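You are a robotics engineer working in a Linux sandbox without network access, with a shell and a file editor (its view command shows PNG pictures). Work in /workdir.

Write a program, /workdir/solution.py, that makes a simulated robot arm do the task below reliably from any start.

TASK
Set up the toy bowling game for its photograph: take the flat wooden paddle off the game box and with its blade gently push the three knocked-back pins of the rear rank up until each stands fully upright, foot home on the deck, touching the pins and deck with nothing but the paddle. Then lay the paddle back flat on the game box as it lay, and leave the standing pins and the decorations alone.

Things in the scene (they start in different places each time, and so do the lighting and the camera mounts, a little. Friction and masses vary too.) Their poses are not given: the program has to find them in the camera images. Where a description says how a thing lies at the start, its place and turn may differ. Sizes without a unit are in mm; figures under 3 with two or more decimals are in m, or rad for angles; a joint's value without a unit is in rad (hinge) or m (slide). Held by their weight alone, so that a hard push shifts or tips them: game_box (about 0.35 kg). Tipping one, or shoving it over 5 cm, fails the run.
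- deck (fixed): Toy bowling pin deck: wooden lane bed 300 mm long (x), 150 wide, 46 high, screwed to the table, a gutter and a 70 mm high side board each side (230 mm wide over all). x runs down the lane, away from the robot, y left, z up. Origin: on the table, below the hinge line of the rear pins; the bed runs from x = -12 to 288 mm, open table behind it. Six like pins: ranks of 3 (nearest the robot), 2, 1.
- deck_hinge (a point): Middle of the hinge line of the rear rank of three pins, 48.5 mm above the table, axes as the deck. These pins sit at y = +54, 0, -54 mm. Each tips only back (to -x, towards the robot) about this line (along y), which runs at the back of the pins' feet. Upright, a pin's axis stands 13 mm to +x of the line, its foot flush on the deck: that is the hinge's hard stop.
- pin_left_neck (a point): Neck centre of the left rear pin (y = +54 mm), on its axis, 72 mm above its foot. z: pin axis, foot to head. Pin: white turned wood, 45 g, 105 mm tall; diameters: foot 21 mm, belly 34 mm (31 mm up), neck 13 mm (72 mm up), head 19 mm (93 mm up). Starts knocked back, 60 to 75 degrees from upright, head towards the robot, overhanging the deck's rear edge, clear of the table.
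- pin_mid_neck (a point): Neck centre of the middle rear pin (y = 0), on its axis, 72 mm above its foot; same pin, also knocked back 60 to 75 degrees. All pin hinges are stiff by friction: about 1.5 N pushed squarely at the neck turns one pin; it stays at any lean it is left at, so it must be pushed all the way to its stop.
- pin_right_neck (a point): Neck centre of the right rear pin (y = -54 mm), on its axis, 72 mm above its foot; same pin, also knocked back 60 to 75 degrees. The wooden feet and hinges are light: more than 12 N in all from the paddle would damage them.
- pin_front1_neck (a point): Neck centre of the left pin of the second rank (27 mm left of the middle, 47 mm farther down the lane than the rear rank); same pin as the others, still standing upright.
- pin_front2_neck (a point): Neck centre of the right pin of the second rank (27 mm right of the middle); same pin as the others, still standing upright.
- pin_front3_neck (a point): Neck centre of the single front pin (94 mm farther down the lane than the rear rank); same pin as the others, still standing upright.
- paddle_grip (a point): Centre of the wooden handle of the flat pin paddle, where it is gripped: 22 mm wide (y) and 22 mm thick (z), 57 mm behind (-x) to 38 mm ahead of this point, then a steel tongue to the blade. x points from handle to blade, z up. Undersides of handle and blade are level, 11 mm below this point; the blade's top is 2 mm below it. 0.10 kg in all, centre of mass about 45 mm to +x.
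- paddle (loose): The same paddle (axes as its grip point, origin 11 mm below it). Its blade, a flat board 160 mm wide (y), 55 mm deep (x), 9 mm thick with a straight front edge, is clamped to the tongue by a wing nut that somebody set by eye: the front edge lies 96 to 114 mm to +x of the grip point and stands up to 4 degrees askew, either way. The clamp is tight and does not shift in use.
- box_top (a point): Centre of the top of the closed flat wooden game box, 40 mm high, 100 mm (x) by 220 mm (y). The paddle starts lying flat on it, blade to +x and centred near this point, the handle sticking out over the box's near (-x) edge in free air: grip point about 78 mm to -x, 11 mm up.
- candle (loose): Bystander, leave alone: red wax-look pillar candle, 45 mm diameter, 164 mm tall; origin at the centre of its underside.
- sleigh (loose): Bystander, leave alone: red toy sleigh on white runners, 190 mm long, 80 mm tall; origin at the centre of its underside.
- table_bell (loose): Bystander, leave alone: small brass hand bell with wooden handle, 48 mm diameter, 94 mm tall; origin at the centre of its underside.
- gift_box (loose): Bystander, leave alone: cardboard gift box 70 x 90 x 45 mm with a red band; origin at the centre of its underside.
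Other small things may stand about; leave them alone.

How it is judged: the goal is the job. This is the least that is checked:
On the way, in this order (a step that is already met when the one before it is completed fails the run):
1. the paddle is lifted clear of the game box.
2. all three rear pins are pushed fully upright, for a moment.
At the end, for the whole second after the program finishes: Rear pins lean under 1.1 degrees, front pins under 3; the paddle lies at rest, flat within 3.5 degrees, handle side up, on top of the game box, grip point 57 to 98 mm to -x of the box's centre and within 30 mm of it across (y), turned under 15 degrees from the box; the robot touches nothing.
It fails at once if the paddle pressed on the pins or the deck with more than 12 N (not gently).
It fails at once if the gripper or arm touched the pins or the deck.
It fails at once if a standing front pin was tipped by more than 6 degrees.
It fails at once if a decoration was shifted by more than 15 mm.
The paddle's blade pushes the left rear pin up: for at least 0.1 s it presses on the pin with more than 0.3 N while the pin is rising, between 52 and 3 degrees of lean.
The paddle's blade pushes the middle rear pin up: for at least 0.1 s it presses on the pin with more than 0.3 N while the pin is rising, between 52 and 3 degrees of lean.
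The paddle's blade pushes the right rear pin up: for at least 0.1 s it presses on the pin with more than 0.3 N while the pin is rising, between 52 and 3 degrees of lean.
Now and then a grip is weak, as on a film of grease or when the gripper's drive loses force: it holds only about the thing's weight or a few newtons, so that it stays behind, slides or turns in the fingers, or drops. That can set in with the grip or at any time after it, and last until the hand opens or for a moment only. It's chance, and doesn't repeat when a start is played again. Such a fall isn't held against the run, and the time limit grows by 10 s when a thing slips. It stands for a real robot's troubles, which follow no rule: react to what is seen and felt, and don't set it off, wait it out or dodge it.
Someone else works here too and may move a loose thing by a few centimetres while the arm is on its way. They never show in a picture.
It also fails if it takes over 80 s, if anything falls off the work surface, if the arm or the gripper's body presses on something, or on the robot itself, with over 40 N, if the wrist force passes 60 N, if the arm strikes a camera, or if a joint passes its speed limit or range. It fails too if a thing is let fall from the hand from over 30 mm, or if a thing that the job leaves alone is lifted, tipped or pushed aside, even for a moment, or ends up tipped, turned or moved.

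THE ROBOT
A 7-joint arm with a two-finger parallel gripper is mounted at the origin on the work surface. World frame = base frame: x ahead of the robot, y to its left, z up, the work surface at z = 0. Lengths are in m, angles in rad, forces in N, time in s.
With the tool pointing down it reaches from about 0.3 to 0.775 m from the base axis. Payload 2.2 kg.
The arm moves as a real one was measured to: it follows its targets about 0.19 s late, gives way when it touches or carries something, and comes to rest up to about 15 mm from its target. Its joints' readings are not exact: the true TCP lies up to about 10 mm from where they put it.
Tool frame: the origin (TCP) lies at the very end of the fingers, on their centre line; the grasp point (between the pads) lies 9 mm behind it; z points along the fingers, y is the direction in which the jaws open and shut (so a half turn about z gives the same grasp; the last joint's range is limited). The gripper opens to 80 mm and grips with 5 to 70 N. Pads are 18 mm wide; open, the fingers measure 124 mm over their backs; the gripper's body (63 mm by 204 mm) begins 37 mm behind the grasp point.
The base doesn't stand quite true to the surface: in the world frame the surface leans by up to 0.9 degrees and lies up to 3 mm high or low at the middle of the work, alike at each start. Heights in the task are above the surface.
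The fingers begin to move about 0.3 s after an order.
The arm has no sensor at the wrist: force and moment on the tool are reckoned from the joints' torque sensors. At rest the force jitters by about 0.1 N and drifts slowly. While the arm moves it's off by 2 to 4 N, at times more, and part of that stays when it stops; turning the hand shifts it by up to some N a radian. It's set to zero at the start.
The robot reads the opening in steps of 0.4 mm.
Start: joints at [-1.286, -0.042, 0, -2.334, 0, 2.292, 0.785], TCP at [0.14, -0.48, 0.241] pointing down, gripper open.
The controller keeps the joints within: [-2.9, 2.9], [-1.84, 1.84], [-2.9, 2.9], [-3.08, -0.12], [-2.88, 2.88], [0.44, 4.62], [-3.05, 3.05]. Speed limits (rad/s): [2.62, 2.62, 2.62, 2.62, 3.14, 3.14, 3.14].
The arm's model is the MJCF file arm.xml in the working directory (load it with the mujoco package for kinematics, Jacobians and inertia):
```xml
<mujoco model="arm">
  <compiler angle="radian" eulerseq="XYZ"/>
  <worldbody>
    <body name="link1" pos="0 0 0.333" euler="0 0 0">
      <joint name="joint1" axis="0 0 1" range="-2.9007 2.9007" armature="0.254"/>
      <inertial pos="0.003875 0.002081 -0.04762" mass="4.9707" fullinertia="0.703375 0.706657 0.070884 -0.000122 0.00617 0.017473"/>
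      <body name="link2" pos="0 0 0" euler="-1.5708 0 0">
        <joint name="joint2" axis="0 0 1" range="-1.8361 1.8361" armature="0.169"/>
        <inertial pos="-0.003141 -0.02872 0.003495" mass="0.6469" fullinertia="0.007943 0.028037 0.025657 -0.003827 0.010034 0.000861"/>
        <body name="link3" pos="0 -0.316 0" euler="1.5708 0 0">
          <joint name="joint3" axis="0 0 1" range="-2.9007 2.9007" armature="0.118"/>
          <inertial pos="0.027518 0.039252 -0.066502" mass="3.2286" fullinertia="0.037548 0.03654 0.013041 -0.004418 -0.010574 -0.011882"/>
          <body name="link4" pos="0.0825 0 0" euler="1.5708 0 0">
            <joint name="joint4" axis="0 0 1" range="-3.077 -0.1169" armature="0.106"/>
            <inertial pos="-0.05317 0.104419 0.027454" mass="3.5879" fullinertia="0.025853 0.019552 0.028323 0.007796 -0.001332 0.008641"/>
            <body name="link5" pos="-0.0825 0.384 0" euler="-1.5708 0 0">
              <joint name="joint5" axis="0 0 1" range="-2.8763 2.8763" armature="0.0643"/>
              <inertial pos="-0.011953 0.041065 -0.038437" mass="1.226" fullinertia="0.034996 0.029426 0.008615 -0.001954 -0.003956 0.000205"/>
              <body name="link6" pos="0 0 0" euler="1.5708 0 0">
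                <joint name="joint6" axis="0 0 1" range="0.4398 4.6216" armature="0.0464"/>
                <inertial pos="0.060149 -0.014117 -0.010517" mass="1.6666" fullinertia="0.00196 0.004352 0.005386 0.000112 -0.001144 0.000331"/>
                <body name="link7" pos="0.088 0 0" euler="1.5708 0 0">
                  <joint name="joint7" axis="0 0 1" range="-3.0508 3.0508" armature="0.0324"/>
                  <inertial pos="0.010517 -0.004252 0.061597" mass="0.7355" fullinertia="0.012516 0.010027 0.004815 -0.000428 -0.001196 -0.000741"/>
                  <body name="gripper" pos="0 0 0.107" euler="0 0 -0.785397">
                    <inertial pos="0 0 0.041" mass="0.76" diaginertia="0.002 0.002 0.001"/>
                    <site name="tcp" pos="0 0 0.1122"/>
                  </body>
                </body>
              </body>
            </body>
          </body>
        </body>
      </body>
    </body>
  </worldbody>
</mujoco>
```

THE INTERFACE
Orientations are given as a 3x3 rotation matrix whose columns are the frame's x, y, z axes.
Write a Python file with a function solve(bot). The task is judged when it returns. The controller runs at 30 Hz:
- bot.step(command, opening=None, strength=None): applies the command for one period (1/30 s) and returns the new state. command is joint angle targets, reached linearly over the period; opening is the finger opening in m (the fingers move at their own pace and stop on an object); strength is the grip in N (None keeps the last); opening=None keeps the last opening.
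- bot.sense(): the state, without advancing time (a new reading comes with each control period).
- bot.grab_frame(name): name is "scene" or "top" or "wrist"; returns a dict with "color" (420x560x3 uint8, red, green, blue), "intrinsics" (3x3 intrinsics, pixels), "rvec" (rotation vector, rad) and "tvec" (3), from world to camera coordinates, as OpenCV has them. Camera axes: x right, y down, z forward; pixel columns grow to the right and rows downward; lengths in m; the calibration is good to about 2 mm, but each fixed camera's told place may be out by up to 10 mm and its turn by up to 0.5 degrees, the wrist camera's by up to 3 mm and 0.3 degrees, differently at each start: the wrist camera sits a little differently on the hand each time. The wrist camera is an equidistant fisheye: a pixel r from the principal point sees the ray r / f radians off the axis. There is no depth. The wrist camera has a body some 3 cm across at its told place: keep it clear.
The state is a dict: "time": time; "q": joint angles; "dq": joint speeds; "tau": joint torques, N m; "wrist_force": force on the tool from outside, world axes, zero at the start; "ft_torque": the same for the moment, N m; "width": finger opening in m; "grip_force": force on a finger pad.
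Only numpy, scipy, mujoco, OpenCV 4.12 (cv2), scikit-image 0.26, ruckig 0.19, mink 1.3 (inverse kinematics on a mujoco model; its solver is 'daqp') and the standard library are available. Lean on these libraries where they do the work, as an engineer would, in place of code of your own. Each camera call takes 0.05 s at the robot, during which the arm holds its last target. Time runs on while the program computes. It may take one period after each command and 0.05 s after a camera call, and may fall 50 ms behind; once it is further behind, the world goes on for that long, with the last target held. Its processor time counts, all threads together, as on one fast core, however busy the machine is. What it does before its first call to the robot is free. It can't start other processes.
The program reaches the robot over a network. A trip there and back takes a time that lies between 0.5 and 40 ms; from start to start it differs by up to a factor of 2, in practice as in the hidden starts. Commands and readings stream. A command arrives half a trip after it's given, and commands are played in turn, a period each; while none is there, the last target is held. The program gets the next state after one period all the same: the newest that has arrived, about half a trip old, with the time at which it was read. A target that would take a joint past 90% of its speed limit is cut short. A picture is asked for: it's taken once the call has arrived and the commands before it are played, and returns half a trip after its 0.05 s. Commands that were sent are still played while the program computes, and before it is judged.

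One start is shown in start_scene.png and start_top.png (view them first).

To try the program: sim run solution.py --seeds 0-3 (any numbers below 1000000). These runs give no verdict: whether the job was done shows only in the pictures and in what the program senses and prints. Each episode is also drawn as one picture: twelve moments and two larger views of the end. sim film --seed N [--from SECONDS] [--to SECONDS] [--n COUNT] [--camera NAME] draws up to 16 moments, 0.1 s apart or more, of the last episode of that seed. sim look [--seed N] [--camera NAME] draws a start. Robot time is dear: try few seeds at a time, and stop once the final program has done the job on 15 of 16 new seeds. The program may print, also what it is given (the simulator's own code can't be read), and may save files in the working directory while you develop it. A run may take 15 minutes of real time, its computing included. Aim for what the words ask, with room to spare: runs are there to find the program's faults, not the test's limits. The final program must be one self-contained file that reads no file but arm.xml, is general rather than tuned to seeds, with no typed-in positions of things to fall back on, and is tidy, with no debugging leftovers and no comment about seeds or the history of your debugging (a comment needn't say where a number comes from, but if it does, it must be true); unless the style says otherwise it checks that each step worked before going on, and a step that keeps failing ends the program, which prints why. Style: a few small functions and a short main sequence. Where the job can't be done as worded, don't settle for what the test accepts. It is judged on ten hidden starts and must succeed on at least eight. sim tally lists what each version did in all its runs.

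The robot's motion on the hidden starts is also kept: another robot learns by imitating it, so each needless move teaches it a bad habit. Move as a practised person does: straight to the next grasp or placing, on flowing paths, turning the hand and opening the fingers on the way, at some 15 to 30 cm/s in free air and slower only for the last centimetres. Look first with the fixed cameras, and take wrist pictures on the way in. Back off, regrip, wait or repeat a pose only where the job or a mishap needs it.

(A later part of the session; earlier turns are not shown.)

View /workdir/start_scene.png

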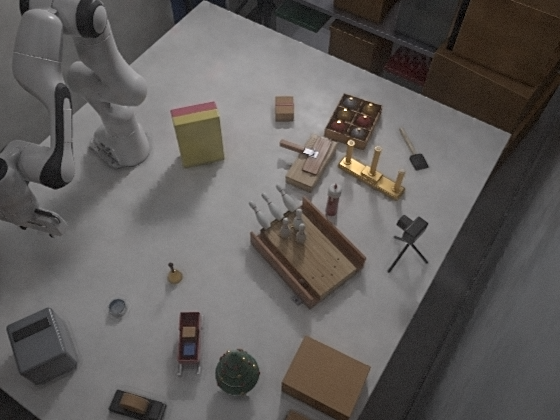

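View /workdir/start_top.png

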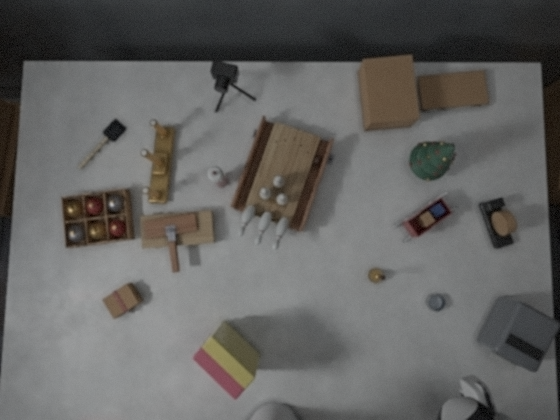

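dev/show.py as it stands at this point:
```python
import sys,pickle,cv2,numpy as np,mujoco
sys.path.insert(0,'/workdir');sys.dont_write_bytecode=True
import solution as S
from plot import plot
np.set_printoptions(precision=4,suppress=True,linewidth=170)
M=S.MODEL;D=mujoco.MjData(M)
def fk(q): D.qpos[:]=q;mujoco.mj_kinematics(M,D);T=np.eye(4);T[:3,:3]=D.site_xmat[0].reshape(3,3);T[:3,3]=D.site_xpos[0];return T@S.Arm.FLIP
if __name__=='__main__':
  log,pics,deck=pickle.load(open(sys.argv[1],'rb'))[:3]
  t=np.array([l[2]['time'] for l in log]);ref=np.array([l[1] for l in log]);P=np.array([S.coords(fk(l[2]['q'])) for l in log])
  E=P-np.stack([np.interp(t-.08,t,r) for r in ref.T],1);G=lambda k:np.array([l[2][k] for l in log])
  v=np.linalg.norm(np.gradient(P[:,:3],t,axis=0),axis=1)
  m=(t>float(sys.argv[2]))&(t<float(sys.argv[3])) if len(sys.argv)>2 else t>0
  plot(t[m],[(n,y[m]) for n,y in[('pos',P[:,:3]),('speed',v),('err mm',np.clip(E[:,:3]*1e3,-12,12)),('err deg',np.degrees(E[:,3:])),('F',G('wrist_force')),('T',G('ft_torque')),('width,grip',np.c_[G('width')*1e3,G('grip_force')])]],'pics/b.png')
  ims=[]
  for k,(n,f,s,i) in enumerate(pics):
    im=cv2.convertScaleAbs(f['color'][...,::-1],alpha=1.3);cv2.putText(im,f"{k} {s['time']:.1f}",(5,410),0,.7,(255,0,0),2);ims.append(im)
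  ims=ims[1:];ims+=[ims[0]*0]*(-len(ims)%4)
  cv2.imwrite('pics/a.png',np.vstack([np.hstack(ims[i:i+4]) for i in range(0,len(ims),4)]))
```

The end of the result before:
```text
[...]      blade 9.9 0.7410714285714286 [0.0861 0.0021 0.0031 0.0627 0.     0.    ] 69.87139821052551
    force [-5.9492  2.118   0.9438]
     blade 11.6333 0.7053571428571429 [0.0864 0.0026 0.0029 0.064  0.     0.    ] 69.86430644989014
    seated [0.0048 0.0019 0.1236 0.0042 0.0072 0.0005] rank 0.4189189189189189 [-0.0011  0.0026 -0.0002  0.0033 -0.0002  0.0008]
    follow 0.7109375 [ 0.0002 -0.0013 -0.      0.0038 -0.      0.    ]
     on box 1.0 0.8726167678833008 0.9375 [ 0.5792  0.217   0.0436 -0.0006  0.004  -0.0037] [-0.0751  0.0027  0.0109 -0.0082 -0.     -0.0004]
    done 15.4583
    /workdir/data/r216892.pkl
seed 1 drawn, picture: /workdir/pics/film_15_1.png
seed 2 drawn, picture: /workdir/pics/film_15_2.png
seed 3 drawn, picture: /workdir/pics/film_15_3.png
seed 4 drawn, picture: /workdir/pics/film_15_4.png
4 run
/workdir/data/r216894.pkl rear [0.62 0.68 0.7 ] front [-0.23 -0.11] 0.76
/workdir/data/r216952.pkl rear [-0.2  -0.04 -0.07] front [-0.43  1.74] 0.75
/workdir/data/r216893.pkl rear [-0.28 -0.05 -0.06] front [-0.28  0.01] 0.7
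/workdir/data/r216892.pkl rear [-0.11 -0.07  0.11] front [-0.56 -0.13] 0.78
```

```bash
cd /workdir; python dev/show.py data/r216952.pkl 6 24
```

View /workdir/pics/a.png

View /workdir/pics/b.png

View /workdir/pics/c.png

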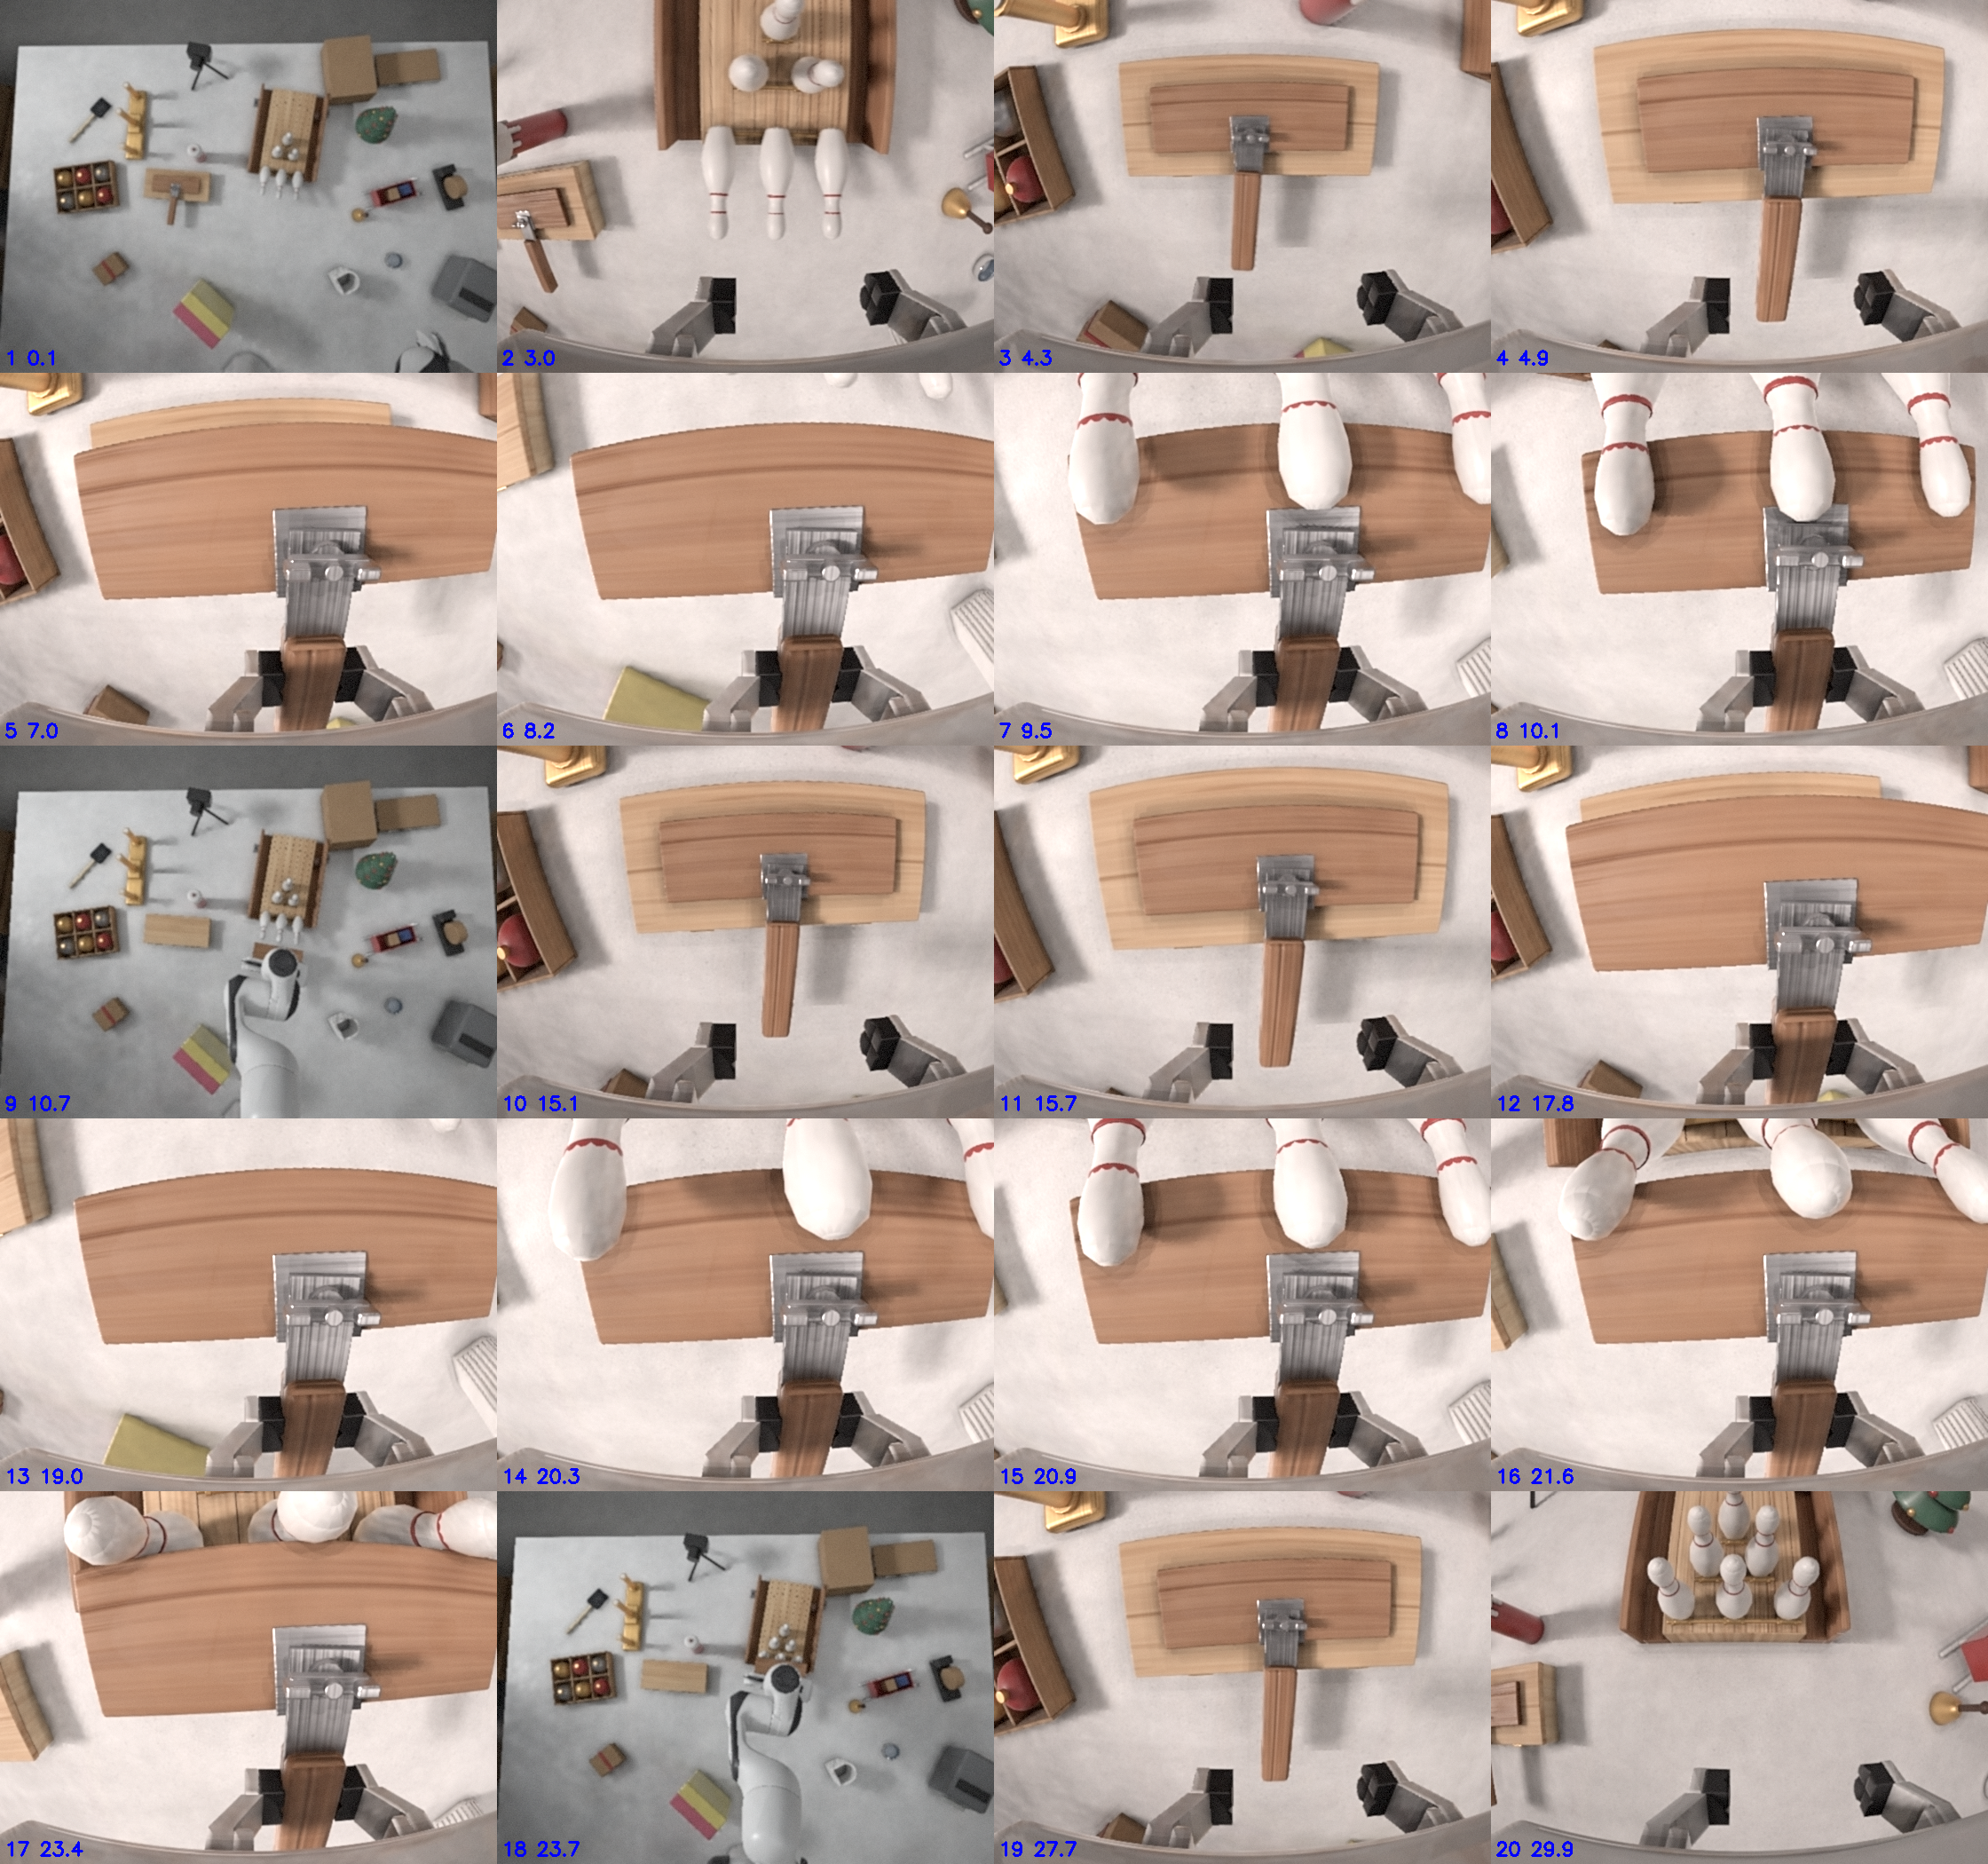

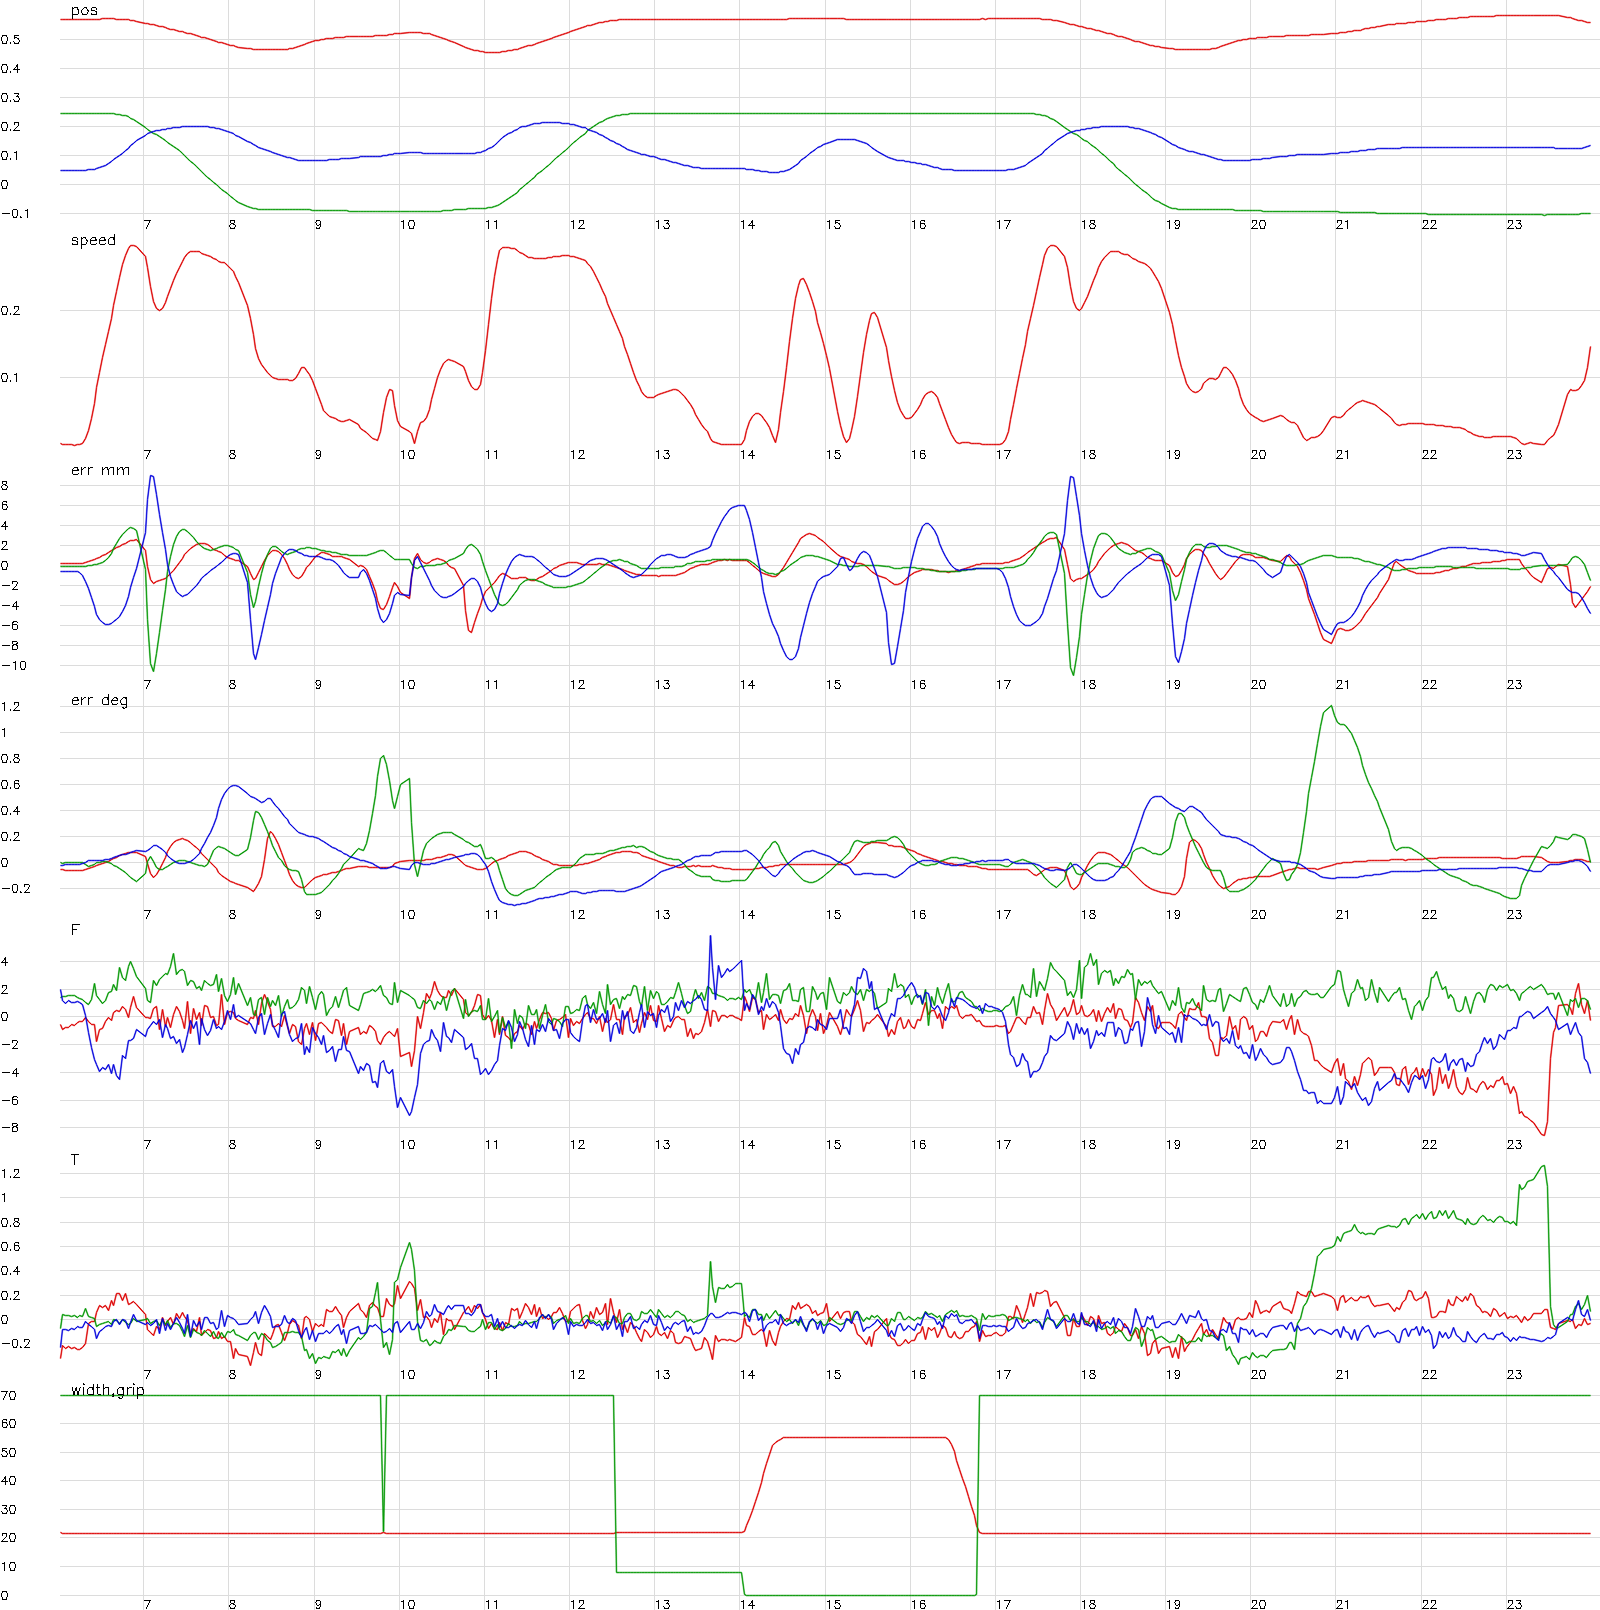

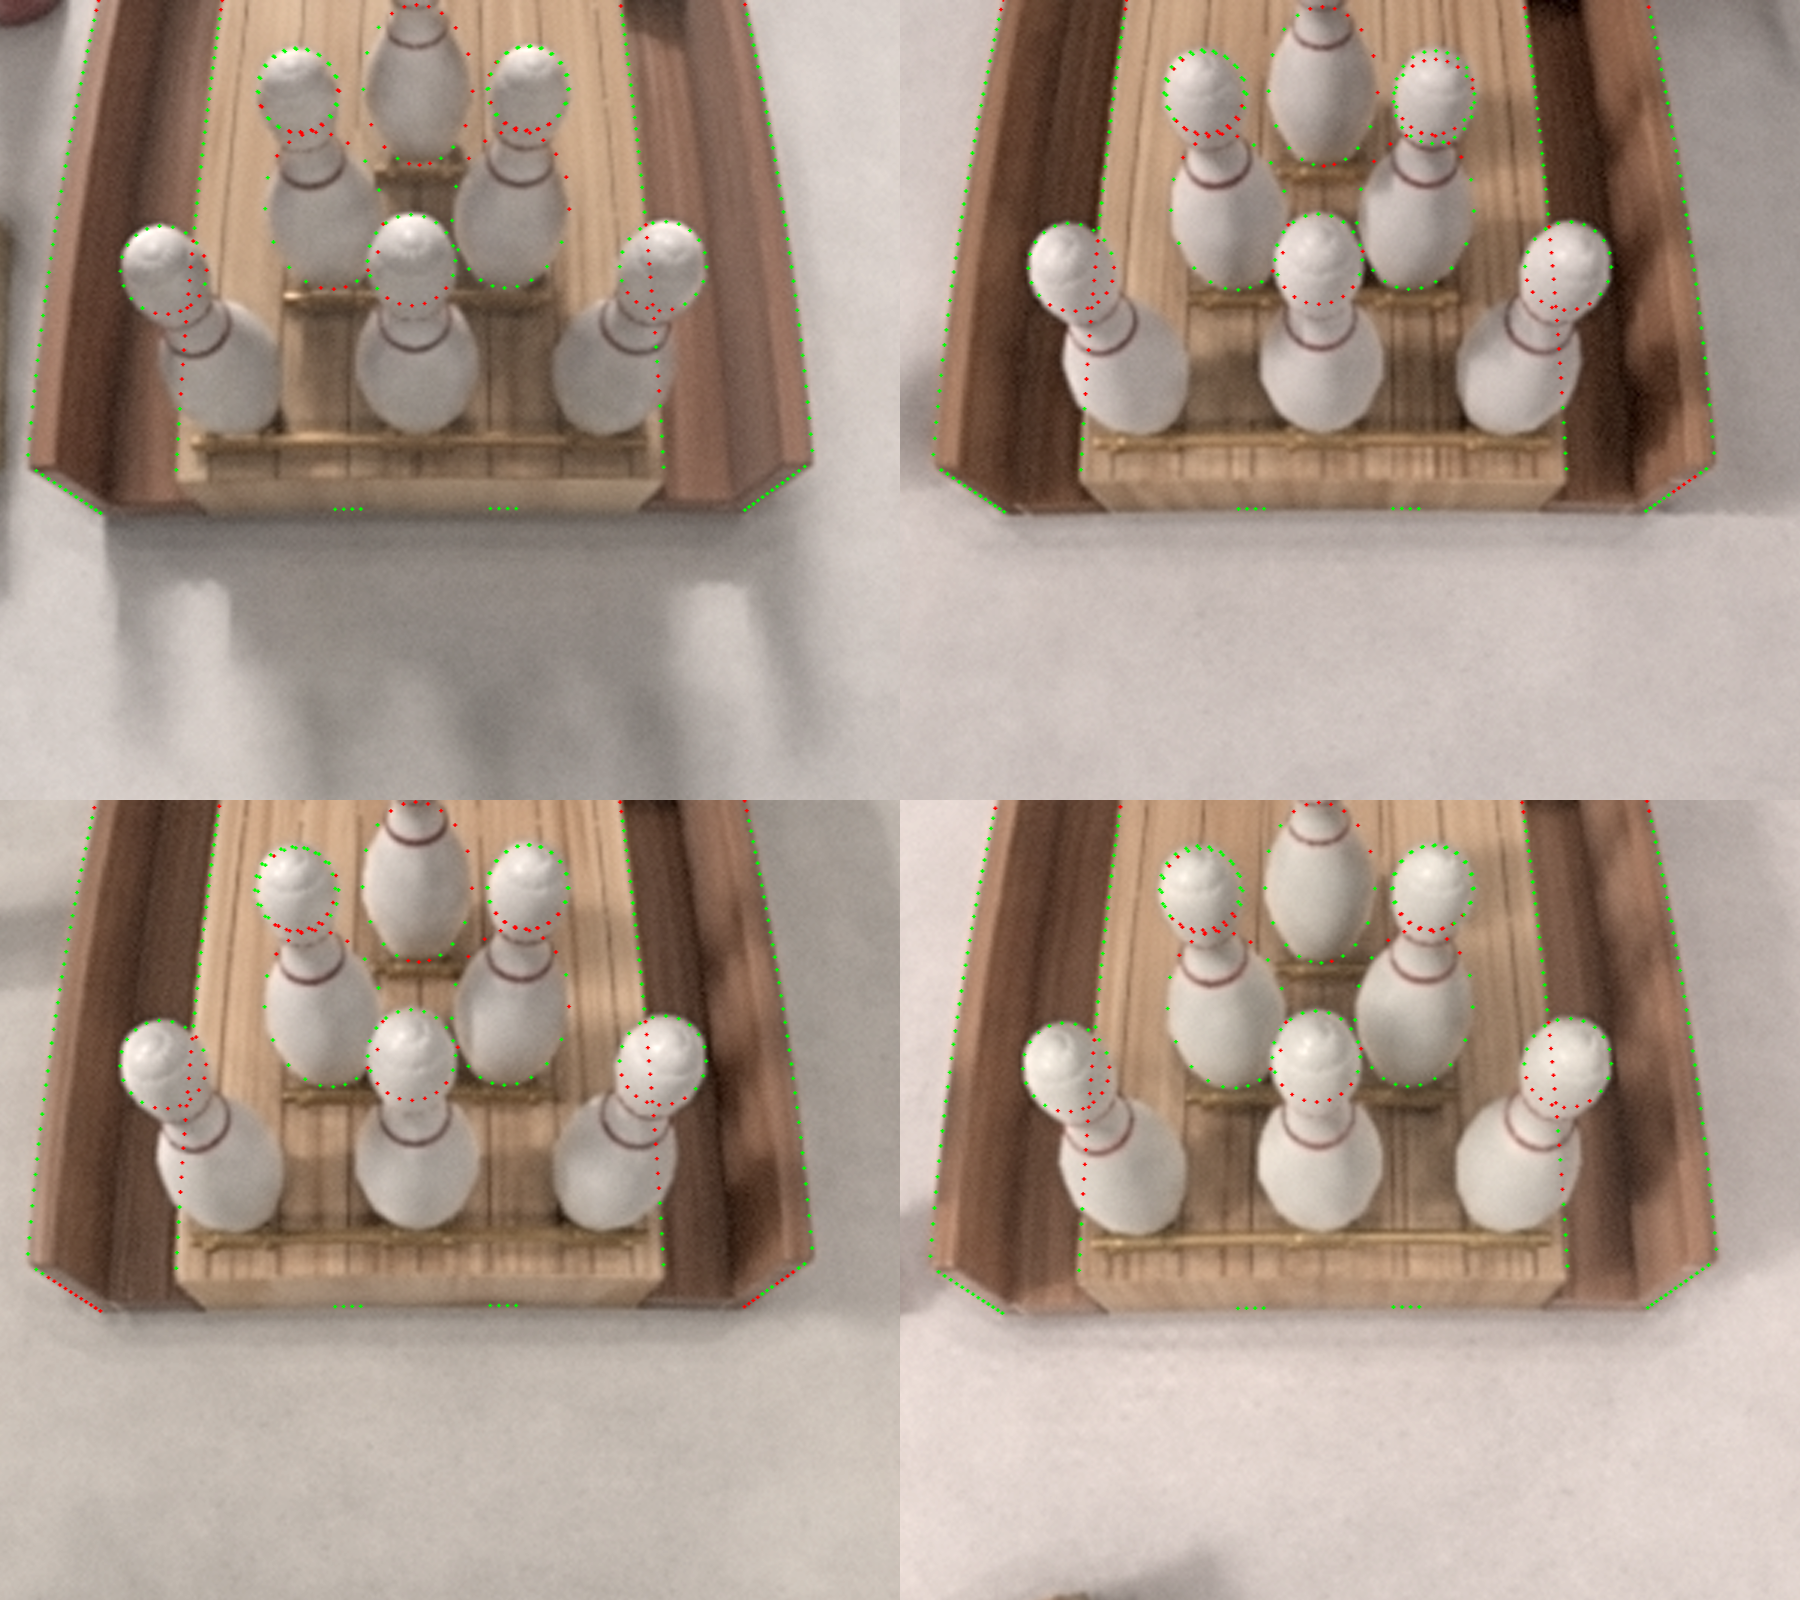

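```bash
cd /workdir; cat > dev/seat.py <<'E'
from show import *
ims=[]
for fn in sys.argv[1:]:
    log,pics,deck=pickle.load(open(fn,'rb'))[:3]
    if deck is None: continue
    t=np.array([l[2]['time'] for l in log]);X=np.array([S.coords(S.inv(deck)@fk(l[2]['q'])@S.pose(.087)) for l in log]);R=np.array([S.coords(S.inv(deck)@S.pose(*l[1])@S.pose(.087)) for l in log])
    ok=(abs(X[:,1])<.02)&(abs(X[:,2]-.12)<.015)&(np.array([l[2]['width'] for l in log])<.03);k=np.argmax(np.where(ok,X[:,0],-1));m=slice(k-55,k+8)
    F=np.array([l[2]['wrist_force'] for l in log])@deck[:3,0];T=np.array([l[2]['ft_torque'] for l in log])@deck[:3,1]
    plot(t[m],[(fn+' x',np.clip(np.c_[X[m,0],R[m,0]]-X[k,0],-.014,1)*1e3),('F,T*5',np.c_[F[k-30]-F[m],(T[m]-T[k-30])*5])],'/tmp/p.png',W=800,H=200);ims.append(cv2.imread('/tmp/p.png'))
ims+=[ims[0]*0]*(len(ims)%2)
cv2.imwrite('pics/b.png',np.vstack([np.hstack(ims[i:i+2]) for i in range(0,len(ims),2)]))
E
python dev/seat.py $(grep -o '/workdir/data/r.*pkl' /tmp/o)
```

View /workdir/pics/b.png

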